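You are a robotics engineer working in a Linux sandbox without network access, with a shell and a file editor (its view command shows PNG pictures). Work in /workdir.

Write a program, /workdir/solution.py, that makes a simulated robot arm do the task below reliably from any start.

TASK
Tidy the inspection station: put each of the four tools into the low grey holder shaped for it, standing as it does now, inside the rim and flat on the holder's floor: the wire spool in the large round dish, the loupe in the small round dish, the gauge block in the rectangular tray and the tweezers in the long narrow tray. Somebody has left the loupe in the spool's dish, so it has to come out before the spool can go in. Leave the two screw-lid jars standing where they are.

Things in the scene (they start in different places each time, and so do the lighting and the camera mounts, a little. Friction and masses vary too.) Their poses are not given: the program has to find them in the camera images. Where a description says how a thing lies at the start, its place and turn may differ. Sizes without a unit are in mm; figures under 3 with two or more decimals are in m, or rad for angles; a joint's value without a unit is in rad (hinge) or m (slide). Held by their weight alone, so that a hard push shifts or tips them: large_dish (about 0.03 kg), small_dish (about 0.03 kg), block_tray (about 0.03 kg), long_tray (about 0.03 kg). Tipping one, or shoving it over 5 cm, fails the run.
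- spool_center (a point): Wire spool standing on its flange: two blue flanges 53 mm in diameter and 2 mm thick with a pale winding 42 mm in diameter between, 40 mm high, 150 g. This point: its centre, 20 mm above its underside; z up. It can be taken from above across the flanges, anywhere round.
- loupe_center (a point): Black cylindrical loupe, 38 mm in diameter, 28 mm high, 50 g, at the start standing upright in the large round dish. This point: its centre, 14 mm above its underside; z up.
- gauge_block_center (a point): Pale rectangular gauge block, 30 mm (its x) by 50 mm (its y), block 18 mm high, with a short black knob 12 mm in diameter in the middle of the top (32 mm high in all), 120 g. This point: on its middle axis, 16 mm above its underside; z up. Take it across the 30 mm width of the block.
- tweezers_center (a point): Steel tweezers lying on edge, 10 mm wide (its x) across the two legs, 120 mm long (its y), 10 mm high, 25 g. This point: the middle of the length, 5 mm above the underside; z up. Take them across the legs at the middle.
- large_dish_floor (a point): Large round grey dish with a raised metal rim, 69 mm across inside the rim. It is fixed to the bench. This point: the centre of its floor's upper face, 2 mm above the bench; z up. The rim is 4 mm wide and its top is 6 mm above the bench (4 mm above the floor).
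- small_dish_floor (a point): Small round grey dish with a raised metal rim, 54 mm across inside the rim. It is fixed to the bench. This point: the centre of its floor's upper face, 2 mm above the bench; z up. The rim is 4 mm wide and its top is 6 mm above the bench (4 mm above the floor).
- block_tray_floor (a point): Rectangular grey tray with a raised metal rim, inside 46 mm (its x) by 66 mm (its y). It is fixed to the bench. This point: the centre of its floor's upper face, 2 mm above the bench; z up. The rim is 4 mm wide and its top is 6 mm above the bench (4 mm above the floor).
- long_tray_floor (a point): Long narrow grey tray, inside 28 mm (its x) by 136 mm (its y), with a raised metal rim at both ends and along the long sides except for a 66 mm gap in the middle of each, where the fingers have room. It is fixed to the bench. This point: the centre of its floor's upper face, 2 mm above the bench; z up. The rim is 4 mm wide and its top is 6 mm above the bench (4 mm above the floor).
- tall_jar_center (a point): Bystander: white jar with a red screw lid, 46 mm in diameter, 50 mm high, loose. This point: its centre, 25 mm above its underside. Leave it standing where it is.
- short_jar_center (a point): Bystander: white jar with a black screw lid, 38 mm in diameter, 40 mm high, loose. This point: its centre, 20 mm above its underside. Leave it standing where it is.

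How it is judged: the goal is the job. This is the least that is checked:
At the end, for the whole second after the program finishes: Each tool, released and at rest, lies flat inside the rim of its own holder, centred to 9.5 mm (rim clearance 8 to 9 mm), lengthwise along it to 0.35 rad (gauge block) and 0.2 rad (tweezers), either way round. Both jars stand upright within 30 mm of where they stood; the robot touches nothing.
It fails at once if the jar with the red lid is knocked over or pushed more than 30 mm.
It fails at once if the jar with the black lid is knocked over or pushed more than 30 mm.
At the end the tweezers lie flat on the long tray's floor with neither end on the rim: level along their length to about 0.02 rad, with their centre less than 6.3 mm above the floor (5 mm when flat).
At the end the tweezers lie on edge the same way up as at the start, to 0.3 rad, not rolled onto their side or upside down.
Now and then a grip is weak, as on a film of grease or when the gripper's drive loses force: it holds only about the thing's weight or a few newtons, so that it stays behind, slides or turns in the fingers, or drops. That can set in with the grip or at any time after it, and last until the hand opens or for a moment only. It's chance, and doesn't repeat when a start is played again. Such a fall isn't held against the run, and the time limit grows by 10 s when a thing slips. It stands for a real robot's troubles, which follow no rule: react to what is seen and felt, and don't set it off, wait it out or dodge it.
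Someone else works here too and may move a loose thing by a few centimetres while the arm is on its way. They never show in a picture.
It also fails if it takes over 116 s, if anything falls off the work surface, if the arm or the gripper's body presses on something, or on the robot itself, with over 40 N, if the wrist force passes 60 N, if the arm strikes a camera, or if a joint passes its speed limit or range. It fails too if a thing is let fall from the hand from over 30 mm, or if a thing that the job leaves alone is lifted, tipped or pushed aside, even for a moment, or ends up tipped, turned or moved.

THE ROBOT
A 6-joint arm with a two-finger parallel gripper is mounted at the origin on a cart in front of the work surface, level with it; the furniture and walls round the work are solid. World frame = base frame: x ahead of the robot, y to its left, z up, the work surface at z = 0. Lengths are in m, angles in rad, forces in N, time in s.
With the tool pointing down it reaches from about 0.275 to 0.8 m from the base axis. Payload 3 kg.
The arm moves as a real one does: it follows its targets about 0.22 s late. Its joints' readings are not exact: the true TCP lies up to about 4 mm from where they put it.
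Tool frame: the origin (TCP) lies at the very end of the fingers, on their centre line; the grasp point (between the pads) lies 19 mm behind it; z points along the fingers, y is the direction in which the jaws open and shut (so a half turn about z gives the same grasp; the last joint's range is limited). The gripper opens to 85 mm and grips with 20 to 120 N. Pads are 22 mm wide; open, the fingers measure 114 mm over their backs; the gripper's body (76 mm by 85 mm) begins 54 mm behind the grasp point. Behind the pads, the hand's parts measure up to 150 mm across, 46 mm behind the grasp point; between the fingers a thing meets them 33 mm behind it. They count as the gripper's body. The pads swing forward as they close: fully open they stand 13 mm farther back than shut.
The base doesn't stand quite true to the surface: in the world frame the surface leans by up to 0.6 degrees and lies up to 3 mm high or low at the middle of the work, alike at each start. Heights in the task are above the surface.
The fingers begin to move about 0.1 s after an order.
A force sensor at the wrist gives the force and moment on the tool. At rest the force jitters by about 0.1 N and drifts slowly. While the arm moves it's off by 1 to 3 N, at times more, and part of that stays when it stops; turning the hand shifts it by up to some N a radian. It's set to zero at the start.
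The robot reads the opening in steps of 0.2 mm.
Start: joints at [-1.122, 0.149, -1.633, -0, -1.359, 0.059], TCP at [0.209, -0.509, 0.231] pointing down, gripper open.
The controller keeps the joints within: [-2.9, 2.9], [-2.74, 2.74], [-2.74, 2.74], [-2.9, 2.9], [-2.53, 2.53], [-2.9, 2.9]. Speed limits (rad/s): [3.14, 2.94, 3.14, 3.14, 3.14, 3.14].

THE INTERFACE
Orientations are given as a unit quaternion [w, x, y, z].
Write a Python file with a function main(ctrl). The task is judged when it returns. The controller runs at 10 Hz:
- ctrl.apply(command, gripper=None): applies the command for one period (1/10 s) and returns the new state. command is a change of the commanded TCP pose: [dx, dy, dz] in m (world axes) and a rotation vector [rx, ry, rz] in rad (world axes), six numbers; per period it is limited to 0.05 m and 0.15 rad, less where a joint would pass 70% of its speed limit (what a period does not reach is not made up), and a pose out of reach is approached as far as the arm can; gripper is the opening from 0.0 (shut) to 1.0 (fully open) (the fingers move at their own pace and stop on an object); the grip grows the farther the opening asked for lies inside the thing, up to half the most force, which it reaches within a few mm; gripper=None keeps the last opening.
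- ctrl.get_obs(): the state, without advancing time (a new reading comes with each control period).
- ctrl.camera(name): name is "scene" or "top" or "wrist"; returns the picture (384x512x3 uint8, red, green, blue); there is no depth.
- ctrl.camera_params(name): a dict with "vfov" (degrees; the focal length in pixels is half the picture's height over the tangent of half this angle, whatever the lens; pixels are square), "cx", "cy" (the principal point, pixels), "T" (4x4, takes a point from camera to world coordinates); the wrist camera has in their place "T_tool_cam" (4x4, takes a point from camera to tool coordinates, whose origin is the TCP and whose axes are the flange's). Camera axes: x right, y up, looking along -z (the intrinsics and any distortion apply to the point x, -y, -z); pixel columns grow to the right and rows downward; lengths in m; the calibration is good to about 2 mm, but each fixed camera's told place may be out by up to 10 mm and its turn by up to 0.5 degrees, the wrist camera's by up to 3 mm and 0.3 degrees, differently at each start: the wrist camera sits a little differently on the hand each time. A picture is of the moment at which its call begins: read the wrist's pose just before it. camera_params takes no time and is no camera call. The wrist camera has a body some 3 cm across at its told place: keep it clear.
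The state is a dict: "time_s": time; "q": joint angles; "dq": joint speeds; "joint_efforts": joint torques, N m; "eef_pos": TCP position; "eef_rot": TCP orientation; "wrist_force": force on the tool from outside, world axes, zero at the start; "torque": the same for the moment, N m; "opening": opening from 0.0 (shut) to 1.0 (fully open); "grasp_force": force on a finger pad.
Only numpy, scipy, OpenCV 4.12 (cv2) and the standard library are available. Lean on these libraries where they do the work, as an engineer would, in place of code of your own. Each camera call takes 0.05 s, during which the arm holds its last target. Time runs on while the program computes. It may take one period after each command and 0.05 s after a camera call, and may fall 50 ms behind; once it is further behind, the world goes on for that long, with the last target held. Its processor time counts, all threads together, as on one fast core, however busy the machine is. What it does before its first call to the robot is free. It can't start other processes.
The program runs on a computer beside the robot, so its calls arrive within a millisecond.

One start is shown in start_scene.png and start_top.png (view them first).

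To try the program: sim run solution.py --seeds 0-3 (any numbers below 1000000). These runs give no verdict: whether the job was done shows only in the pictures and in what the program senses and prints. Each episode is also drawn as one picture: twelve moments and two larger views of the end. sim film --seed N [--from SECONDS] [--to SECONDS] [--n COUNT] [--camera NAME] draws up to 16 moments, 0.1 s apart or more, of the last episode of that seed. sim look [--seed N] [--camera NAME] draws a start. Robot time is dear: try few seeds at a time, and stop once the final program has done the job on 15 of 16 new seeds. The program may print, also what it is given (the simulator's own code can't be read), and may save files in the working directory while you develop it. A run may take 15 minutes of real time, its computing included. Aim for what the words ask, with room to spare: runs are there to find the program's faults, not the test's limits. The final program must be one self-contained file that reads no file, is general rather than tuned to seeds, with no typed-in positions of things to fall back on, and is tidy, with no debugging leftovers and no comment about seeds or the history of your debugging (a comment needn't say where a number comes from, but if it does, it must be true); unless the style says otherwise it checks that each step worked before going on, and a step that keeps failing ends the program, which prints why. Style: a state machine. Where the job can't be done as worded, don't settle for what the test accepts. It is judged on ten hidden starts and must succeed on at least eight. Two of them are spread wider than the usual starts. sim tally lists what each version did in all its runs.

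View /workdir/start_scene.png

View /workdir/start_top.png

```bash
cd /workdir; ls -la; sim --help; sim run --help; sim look --help; sim film --help; nproc; python3 -c "import cv2, scipy, numpy; print(cv2.__version__, scipy.__version__, numpy.__version__)"
```

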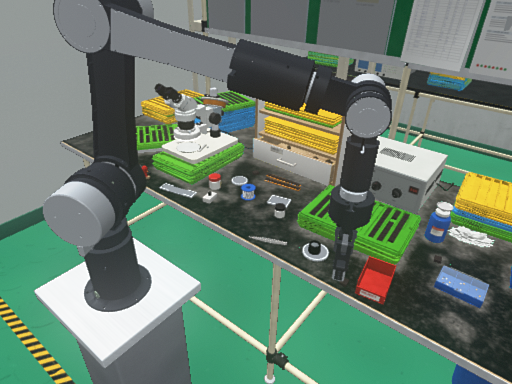

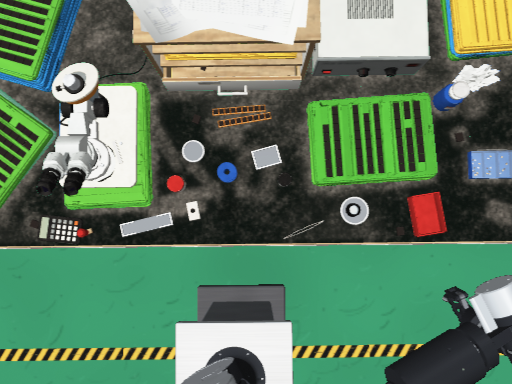

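```text
total 572
drwxr-xr-x  3 agent agent   4096 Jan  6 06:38 .
drwxr-xr-x 23 root  root    4096 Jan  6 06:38 ..
drwxr-xr-x  2 agent agent   4096 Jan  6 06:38 pics
-rw-r--r--  1 agent agent 307536 Jan  1  1970 start_scene.png
-rw-r--r--  1 agent agent 260053 Jan  1  1970 start_top.png
usage: sim [-h] {run,look,film,tally} ...

positional arguments:
  {run,look,film,tally}

options:
  -h, --help            show this help message and exit
usage: sim run [-h] [--seeds SEEDS] [--film] program

positional arguments:
  program

options:
  -h, --help     show this help message and exit
  --seeds SEEDS
  --film
usage: sim look [-h] [--seed SEED] [--camera CAMERA]

options:
  -h, --help       show this help message and exit
  --seed SEED
  --camera CAMERA
usage: sim film [-h] [--seed SEED] [--from START] [--to STOP] [--n N]
                [--camera CAMERA]

options:
  -h, --help       show this help message and exit
  --seed SEED
  --from START
  --to STOP
  --n N
  --camera CAMERA
4
4.12.0 1.16.1 2.3.5
```

```bash
cd /workdir; for s in 0 1 2 3 4 5 6 7; do sim look --seed $s --camera top; done; sim look --seed 0 --camera wrist; ls pics
cat > p0.py <<'E'
import numpy as np, cv2
def main(ctrl):
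    np.set_printoptions(precision=4, suppress=True)
    print(ctrl.get_obs())
    for n in ["scene","top","wrist"]:
        print(n, ctrl.camera_params(n))
E
sim run p0.py --seeds 0
```

```text
picture: /workdir/pics/look_1.png
picture: /workdir/pics/look_2.png
picture: /workdir/pics/look_3.png
picture: /workdir/pics/look_4.png
picture: /workdir/pics/look_5.png
picture: /workdir/pics/look_6.png
picture: /workdir/pics/look_7.png
picture: /workdir/pics/look_8.png
picture: /workdir/pics/look_9.png
look_1.png
look_2.png
look_3.png
look_4.png
look_5.png
look_6.png
look_7.png
look_8.png
look_9.png
seed 0: ran (1.3 s)
  peaks (forces smoothed over 0.04 s; joint_speed as a share of its limit): {'wrist_N': 0.02, 'joint_speed': 0.0}
  printed:
    {'time_s': 0.0, 'q': array([-1.1221,  0.1496, -1.6335,  0.0001, -1.3595,  0.0589]), 'dq': array([ 0.0012, -0.0005, -0.0018, -0.0009, -0.0015,  0.0001]), 'joint_efforts': array([ -0.021 , -25.2285,  25.3946,  -0.7199,   0.002 ,   0.012 ]), 'eef_pos': array([ 0.2089, -0.5085,  0.2308]), 'eef_rot': array([-0.0003,  0.8307, -0.5568, -0.0004]), 'wrist_force': array([0., 0., 0.]), 'torque': array([-0.0001, -0.0009,  0.0005]), 'grasp_force': 0.0, 'opening': 0.9997189695550351}
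    scene {'vfov': 54.994527892974425, 'cx': 254.4157377599922, 'cy': 189.56631989091005, 'T': array([[ 0.587 ,  0.4518, -0.6718, -0.3438],
           [-0.8089,  0.2922, -0.5102, -0.7136],
           [-0.0342,  0.8429,  0.537 ,  0.7286],
           [ 0.    ,  0.    ,  0.    ,  1.    ]])}
    top {'vfov': 42.09283422725903, 'cx': 250.9284005739105, 'cy': 187.5561250822574, 'T': array([[-0.0002,  0.9956, -0.0933,  0.4121],
           [-1.    , -0.0004, -0.002 , -0.0372],
           [-0.0021,  0.0933,  0.9956,  1.3589],
           [ 0.    ,  0.    ,  0.    ,  1.    ]])}
    wrist {'vfov': 48.5538675106152, 'cx': 256.71489066313194, 'cy': 178.63409884973564, 'T_tool_cam': array([[ 0.0003,  0.9641,  0.2654,  0.0667],
           [ 1.    , -0.0005,  0.0009,  0.0024],
           [ 0.001 ,  0.2654, -0.9641, -0.142 ],
           [ 0.    ,  0.    ,  0.    ,  1.    ]])}
1 run
```

```bash
cd /workdir; python3 -c "
import cv2,numpy as np
I=[cv2.imread(f'pics/look_{i}.png') for i in range(1,9)]
print(I[0].shape)
I=[cv2.resize(i[70:260,90:450],None,fx=2.2,fy=2.2,interpolation=cv2.INTER_CUBIC) for i in I]
cv2.imwrite('m.png',np.vstack([np.hstack(I[i:i+2]) for i in range(0,8,2)]))"
```

View /workdir/m.png

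View /workdir/pics/look_9.png

```text
(384, 512, 3)
```

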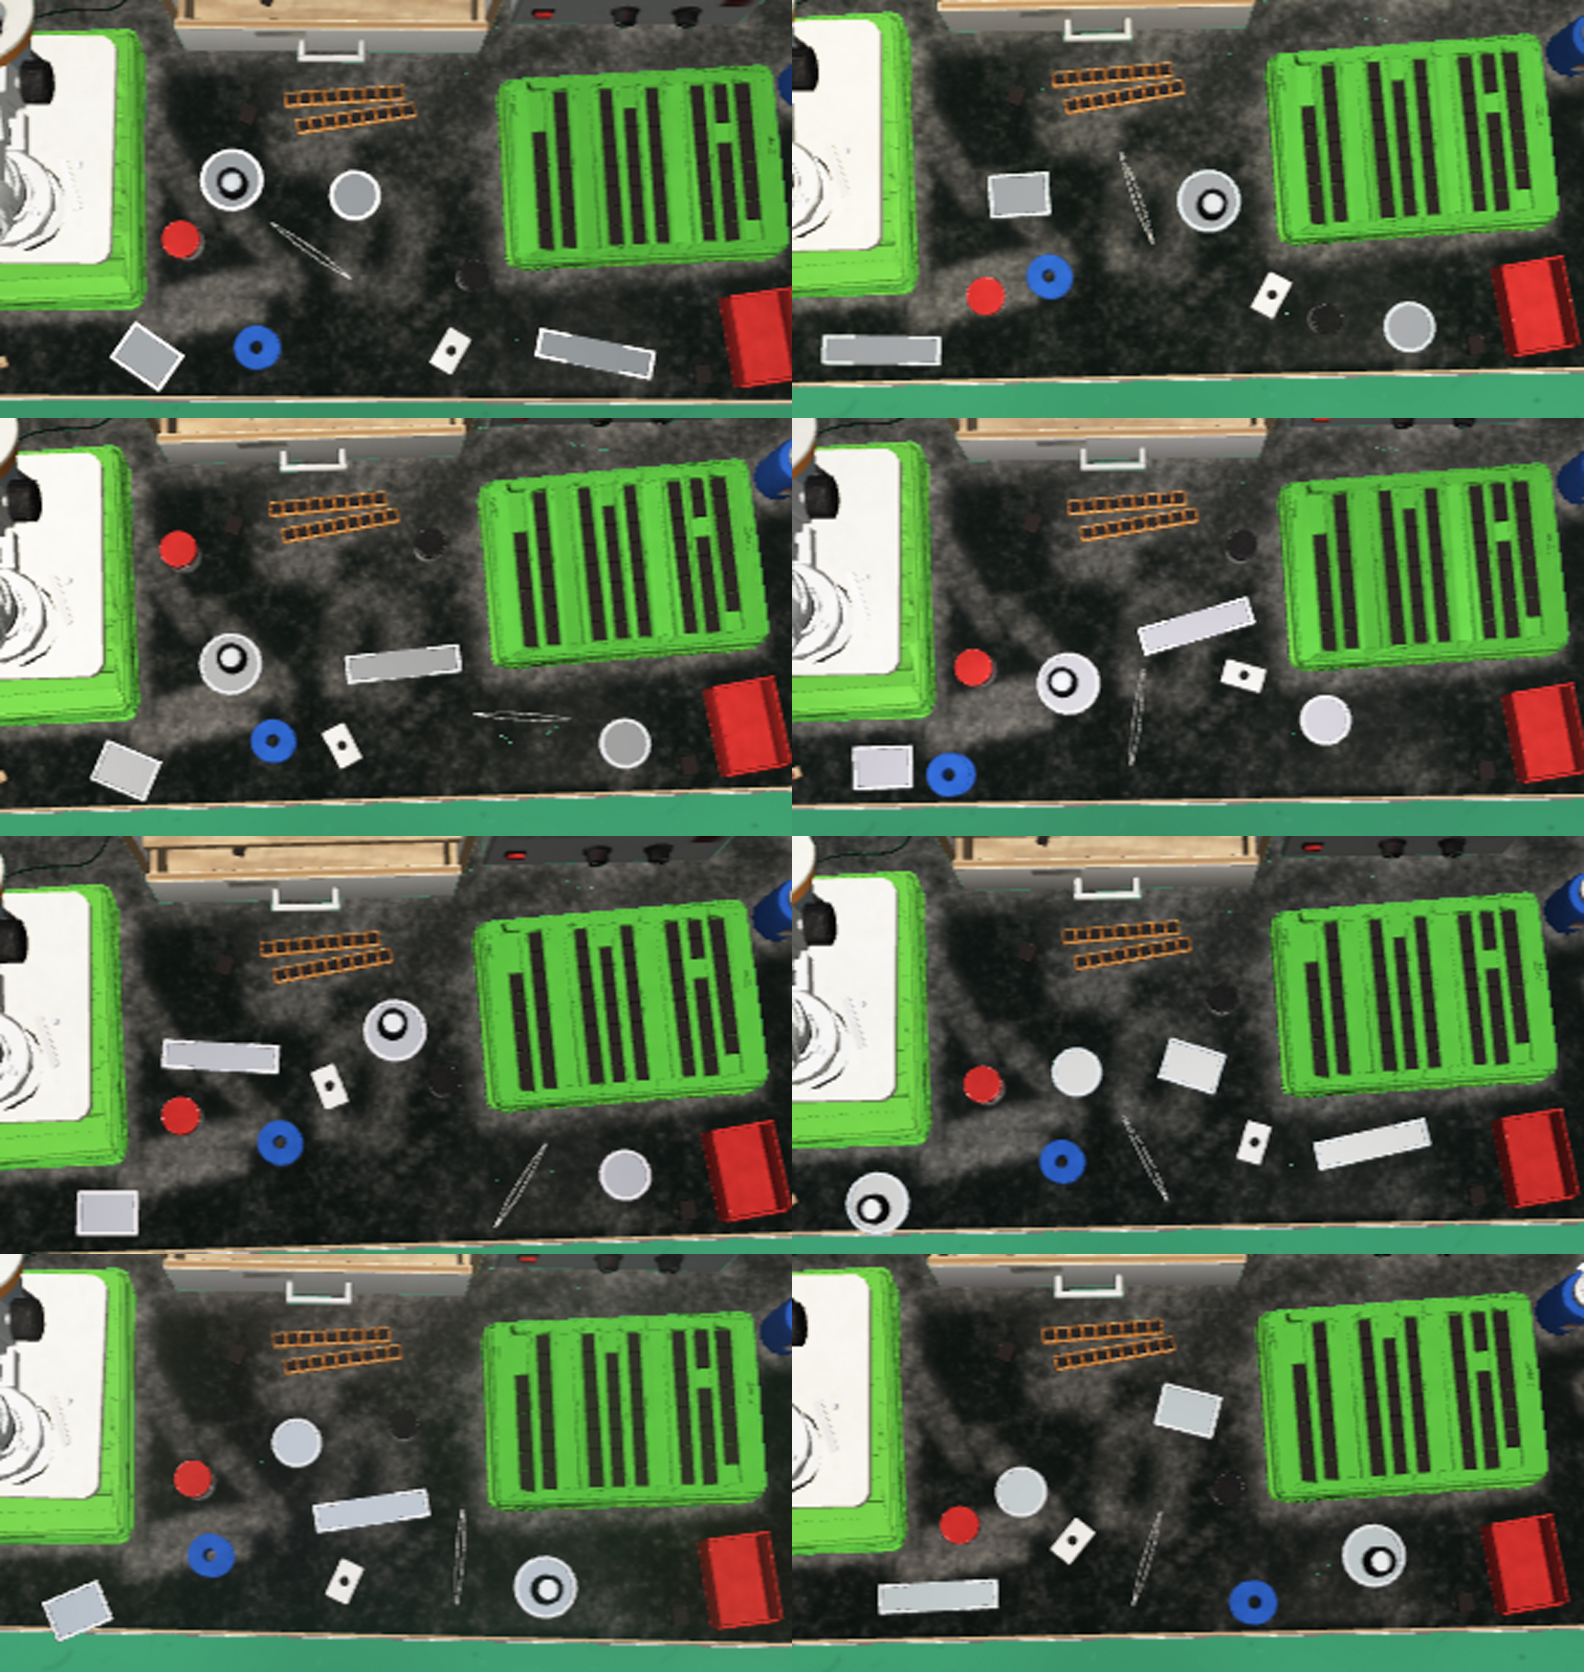

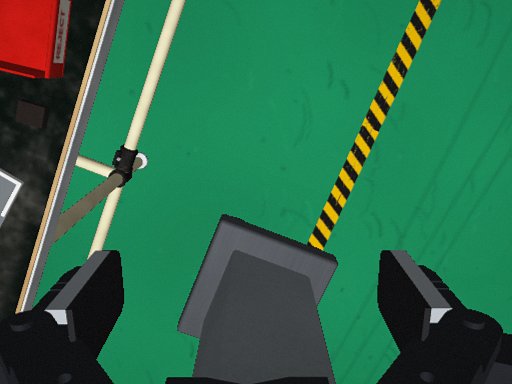

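```bash
cd /workdir; mkdir -p d; cat > p1.py <<'E'
import numpy as np, cv2, pickle, time
from scipy.spatial.transform import Rotation as R
def rot(o): 
    q=o['eef_rot']; return R.from_quat([q[1],q[2],q[3],q[0]])
def down(y): return R.from_euler('z',y)*R.from_euler('x',np.pi)
def main(ctrl):
    np.set_printoptions(precision=4, suppress=True, linewidth=200)
    o=ctrl.get_obs(); S=dict(p=o['eef_pos'].copy(), r=rot(o)); log=[]; shots=[]
    def step(p,r,g=None):
        o=ctrl.apply(np.r_[p-S['p'],(r*S['r'].inv()).as_rotvec()],g); S['p']=p;S['r']=r; log.append((p,o)); return o
    def move(p,y,v=0.3,g=None,settle=6):
        p=np.array(p,float);p0=S['p'];r0=S['r'];rv=(down(y)*r0.inv()).as_rotvec()
        n=int(np.ceil(max(np.linalg.norm(p-p0)/v,np.linalg.norm(rv)/1.0,0.2)*15))
        for i in range(1,n+1):
            s=i/n;s=s*s*(3-2*s); step(p0+s*(p-p0),R.from_rotvec(rv*s)*r0,g)
        for i in range(settle):
            o=step(S['p'],S['r'],g)
        if settle: print('err',(o['eef_pos']-p)*1000,(rot(o)*S['r'].inv()).as_rotvec(),o['q'],o['wrist_force'])
    def shot(n):
        o=ctrl.get_obs(); shots.append((n,o,ctrl.camera_params(n),ctrl.camera(n)))
    shot('top');shot('scene');shot('wrist')
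    for p,y in [((.36,-.25,.2),0),((.38,-.12,.2),0),((.40,0.05,.2),0),((.33,0.18,.2),0),((.33,0.12,.1),0),((.5,0.12,.1),0),((.45,0.03,.1),0),((.45,0.03,.1),1.5),((.33,-.15,.1),0)]:
        move(p,y); shot('wrist'); shot('top'); shot('scene')
    move((.38,-.03,.1),0)
    for g in (0.7,0.5,0.3,0.0):
        for i in range(7): o=step(S['p'],S['r'],g); print(g,round(o['opening'],3),end='; ')
        shot('wrist'); print()
    move((.38,-.03,.015),0,v=.15)
    f0=ctrl.get_obs()['wrist_force'].copy()
    for i in range(35):
        o=step(S['p']-[0,0,.001],S['r']); print(round(S['p'][2]*1e3,1),round(o['eef_pos'][2]*1e3,2),o['wrist_force']-f0)
        if o['wrist_force'][2]-f0[2]>4: break
    for i in range(5):
        o=step(S['p'],S['r']); print(round(S['p'][2]*1e3,1),round(o['eef_pos'][2]*1e3,2),o['wrist_force']-f0)
    shot('wrist')
    move((.38,-.03,.1),0)
    pickle.dump((log,shots),open('d/e1.pkl','wb'))
E
sim run p1.py --seeds 0
python3 -c "
import pickle,cv2,numpy as np
log,sh=pickle.load(open('d/e1.pkl','rb'))
I=[s[3][...,::-1] for s in sh if s[0]=='wrist'][1:]
I=I[:9]+[I[10],I[12],I[13]]
cv2.imwrite('m.png',np.vstack([np.hstack(I[i:i+3]) for i in range(0,12,3)]))"
```

View /workdir/m.png

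```text
seed 0: stopped at 25.88 s: the force at the wrist passed 60 N (25.88 s)
  peaks (forces smoothed over 0.04 s; joint_speed as a share of its limit): {'wrist_N': 60.2, 'joint_speed': 0.3}
  printed:
    err [-0.0855 -0.5367  0.5665] [-0.0003 -0.0007 -0.0005] [-0.5343 -0.128  -1.9751  0.0001 -1.2936 -0.5338] [-0.9541 -0.3751 -0.286 ]
    err [ 0.2916 -0.7491  0.5042] [-0.0003 -0.0017 -0.0003] [-0.2263 -0.2417 -2.0728  0.     -1.3087 -0.226 ] [-1.1144 -0.1925 -0.1093]
    err [-0.5559 -0.6382  0.3668] [ 0.      0.0002 -0.0007] [ 0.2034 -0.2296 -2.0631  0.0001 -1.3082  0.204 ] [-1.0917 -0.2971  0.0483]
    err [ 0.5733 -0.1236  0.6202] [ 0.001  -0.0014 -0.0008] [ 0.5844 -0.3094 -2.1261  0.0001 -1.3232  0.5851] [-0.8301 -0.1025 -0.0411]
    err [0.1178 0.2951 1.1176] [ 0.0008 -0.0014  0.0001] [ 0.4416 -0.2723 -2.3083  0.0001 -1.104   0.4415] [-0.8037 -0.2293 -0.0606]
    err [-0.3006 -0.0501  0.4749] [ 0.0005 -0.0015  0.    ] [ 0.2986  0.1764 -1.879   0.0001 -1.0846  0.2985] [-0.9158 -0.131  -0.0796]
    err [ 0.2712 -0.2372  0.5   ] [-0.0011 -0.0006  0.0009] [ 0.1386  0.018  -2.0505 -0.0014 -1.0727  0.1383] [-0.7611 -0.0299 -0.1583]
    err [ 0.0716 -0.3675  0.5064] [ 0.0007 -0.0009  0.    ] [ 0.1371  0.017  -2.0512  0.0007 -1.0723 -1.3632] [-0.5877 -1.1428  0.047 ]
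    err [0.3162 0.3149 0.4452] [ 0.0014 -0.0016 -0.0004] [-0.3377 -0.2347 -2.28    0.0021 -1.0953 -0.3383] [-0.8653 -0.4832 -0.4269]
    err [-0.7198 -0.7256  0.3899] [ 0.0001  0.0001 -0.001 ] [ 0.0042 -0.179  -2.2342  0.0001 -1.0865  0.0052] [-0.7047 -0.4609 -0.0277]
    0.7 1.0; 0.7 0.858; 0.7 0.706; 0.7 0.701; 0.7 0.701; 0.7 0.701; 0.7 0.701; 
    0.5 0.701; 0.5 0.546; 0.5 0.5; 0.5 0.5; 0.5 0.5; 0.5 0.5; 0.5 0.5; 
    0.3 0.5; 0.3 0.345; 0.3 0.299; 0.3 0.299; 0.3 0.299; 0.3 0.299; 0.3 0.299; 
    0.0 0.299; 0.0 0.144; 0.0 0.003; 0.0 0.0; 0.0 0.0; 0.0 0.0; 0.0 0.0; 
    err [ 0.3527 -0.4932  0.879 ] [-0.0009 -0.0016  0.0008] [ 0.0057 -0.015  -2.2871 -0.0012 -0.8679  0.0057] [-0.6689 -0.1433  0.0852]
    14.0 15.72 [-0.3592 -0.1498  0.184 ]
    13.0 15.31 [ 0.0457 -0.0019 -0.0615]
    12.0 14.54 [ 0.0031 -0.0068 -0.1495]
    11.0 13.58 [-0.3704 -0.1759 -0.1732]
    10.0 12.58 [-0.0451  0.0477 -0.2225]
    9.0 11.61 [ 0.0171 -0.1369  0.0487]
    8.0 10.6 [ 0.1245 -0.206  -0.0882]
    7.0 9.61 [-0.1268 -0.2106  0.0114]
    6.0 8.63 [-0.3443 -0.3951 -0.0592]
    5.0 7.62 [-0.1642  0.0928  0.32  ]
    4.0 6.63 [-0.5288  0.0634 -0.0847]
    3.0 5.61 [-0.5684  0.1894  0.1071]
    2.0 4.58 [-0.3412  0.0466 -0.094 ]
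    1.0 3.59 [-0.3664 -0.2878 -0.1638]
    -0.0 2.58 [-0.2719 -0.0709 -0.2007]
    -1.0 1.58 [-0.0693 -0.1905  0.0482]
    -2.0 0.56 [-0.2225 -0.2826  0.0265]
    -3.0 -0.43 [-0.1356 -0.0702  0.0335]
    -4.0 -1.42 [ 0.0223 -0.054  -0.0075]
    -5.0 -2.1 [-4.3051  1.0455 31.5998]
    -5.0 -2.18 [-5.6263  1.8258 47.1043]
    -5.0 -2.23 [-8.2395  2.3559 58.3095]
seed 0 drawn, picture: /workdir/pics/film_2_0.png
1 run
Traceback (most recent call last):
  File "<string>", line 3, in <module>
    log,sh=pickle.load(open('d/e1.pkl','rb'))
                       ~~~~^^^^^^^^^^^^^^^^^
FileNotFoundError: [Errno 2] No such file or directory: 'd/e1.pkl'
```

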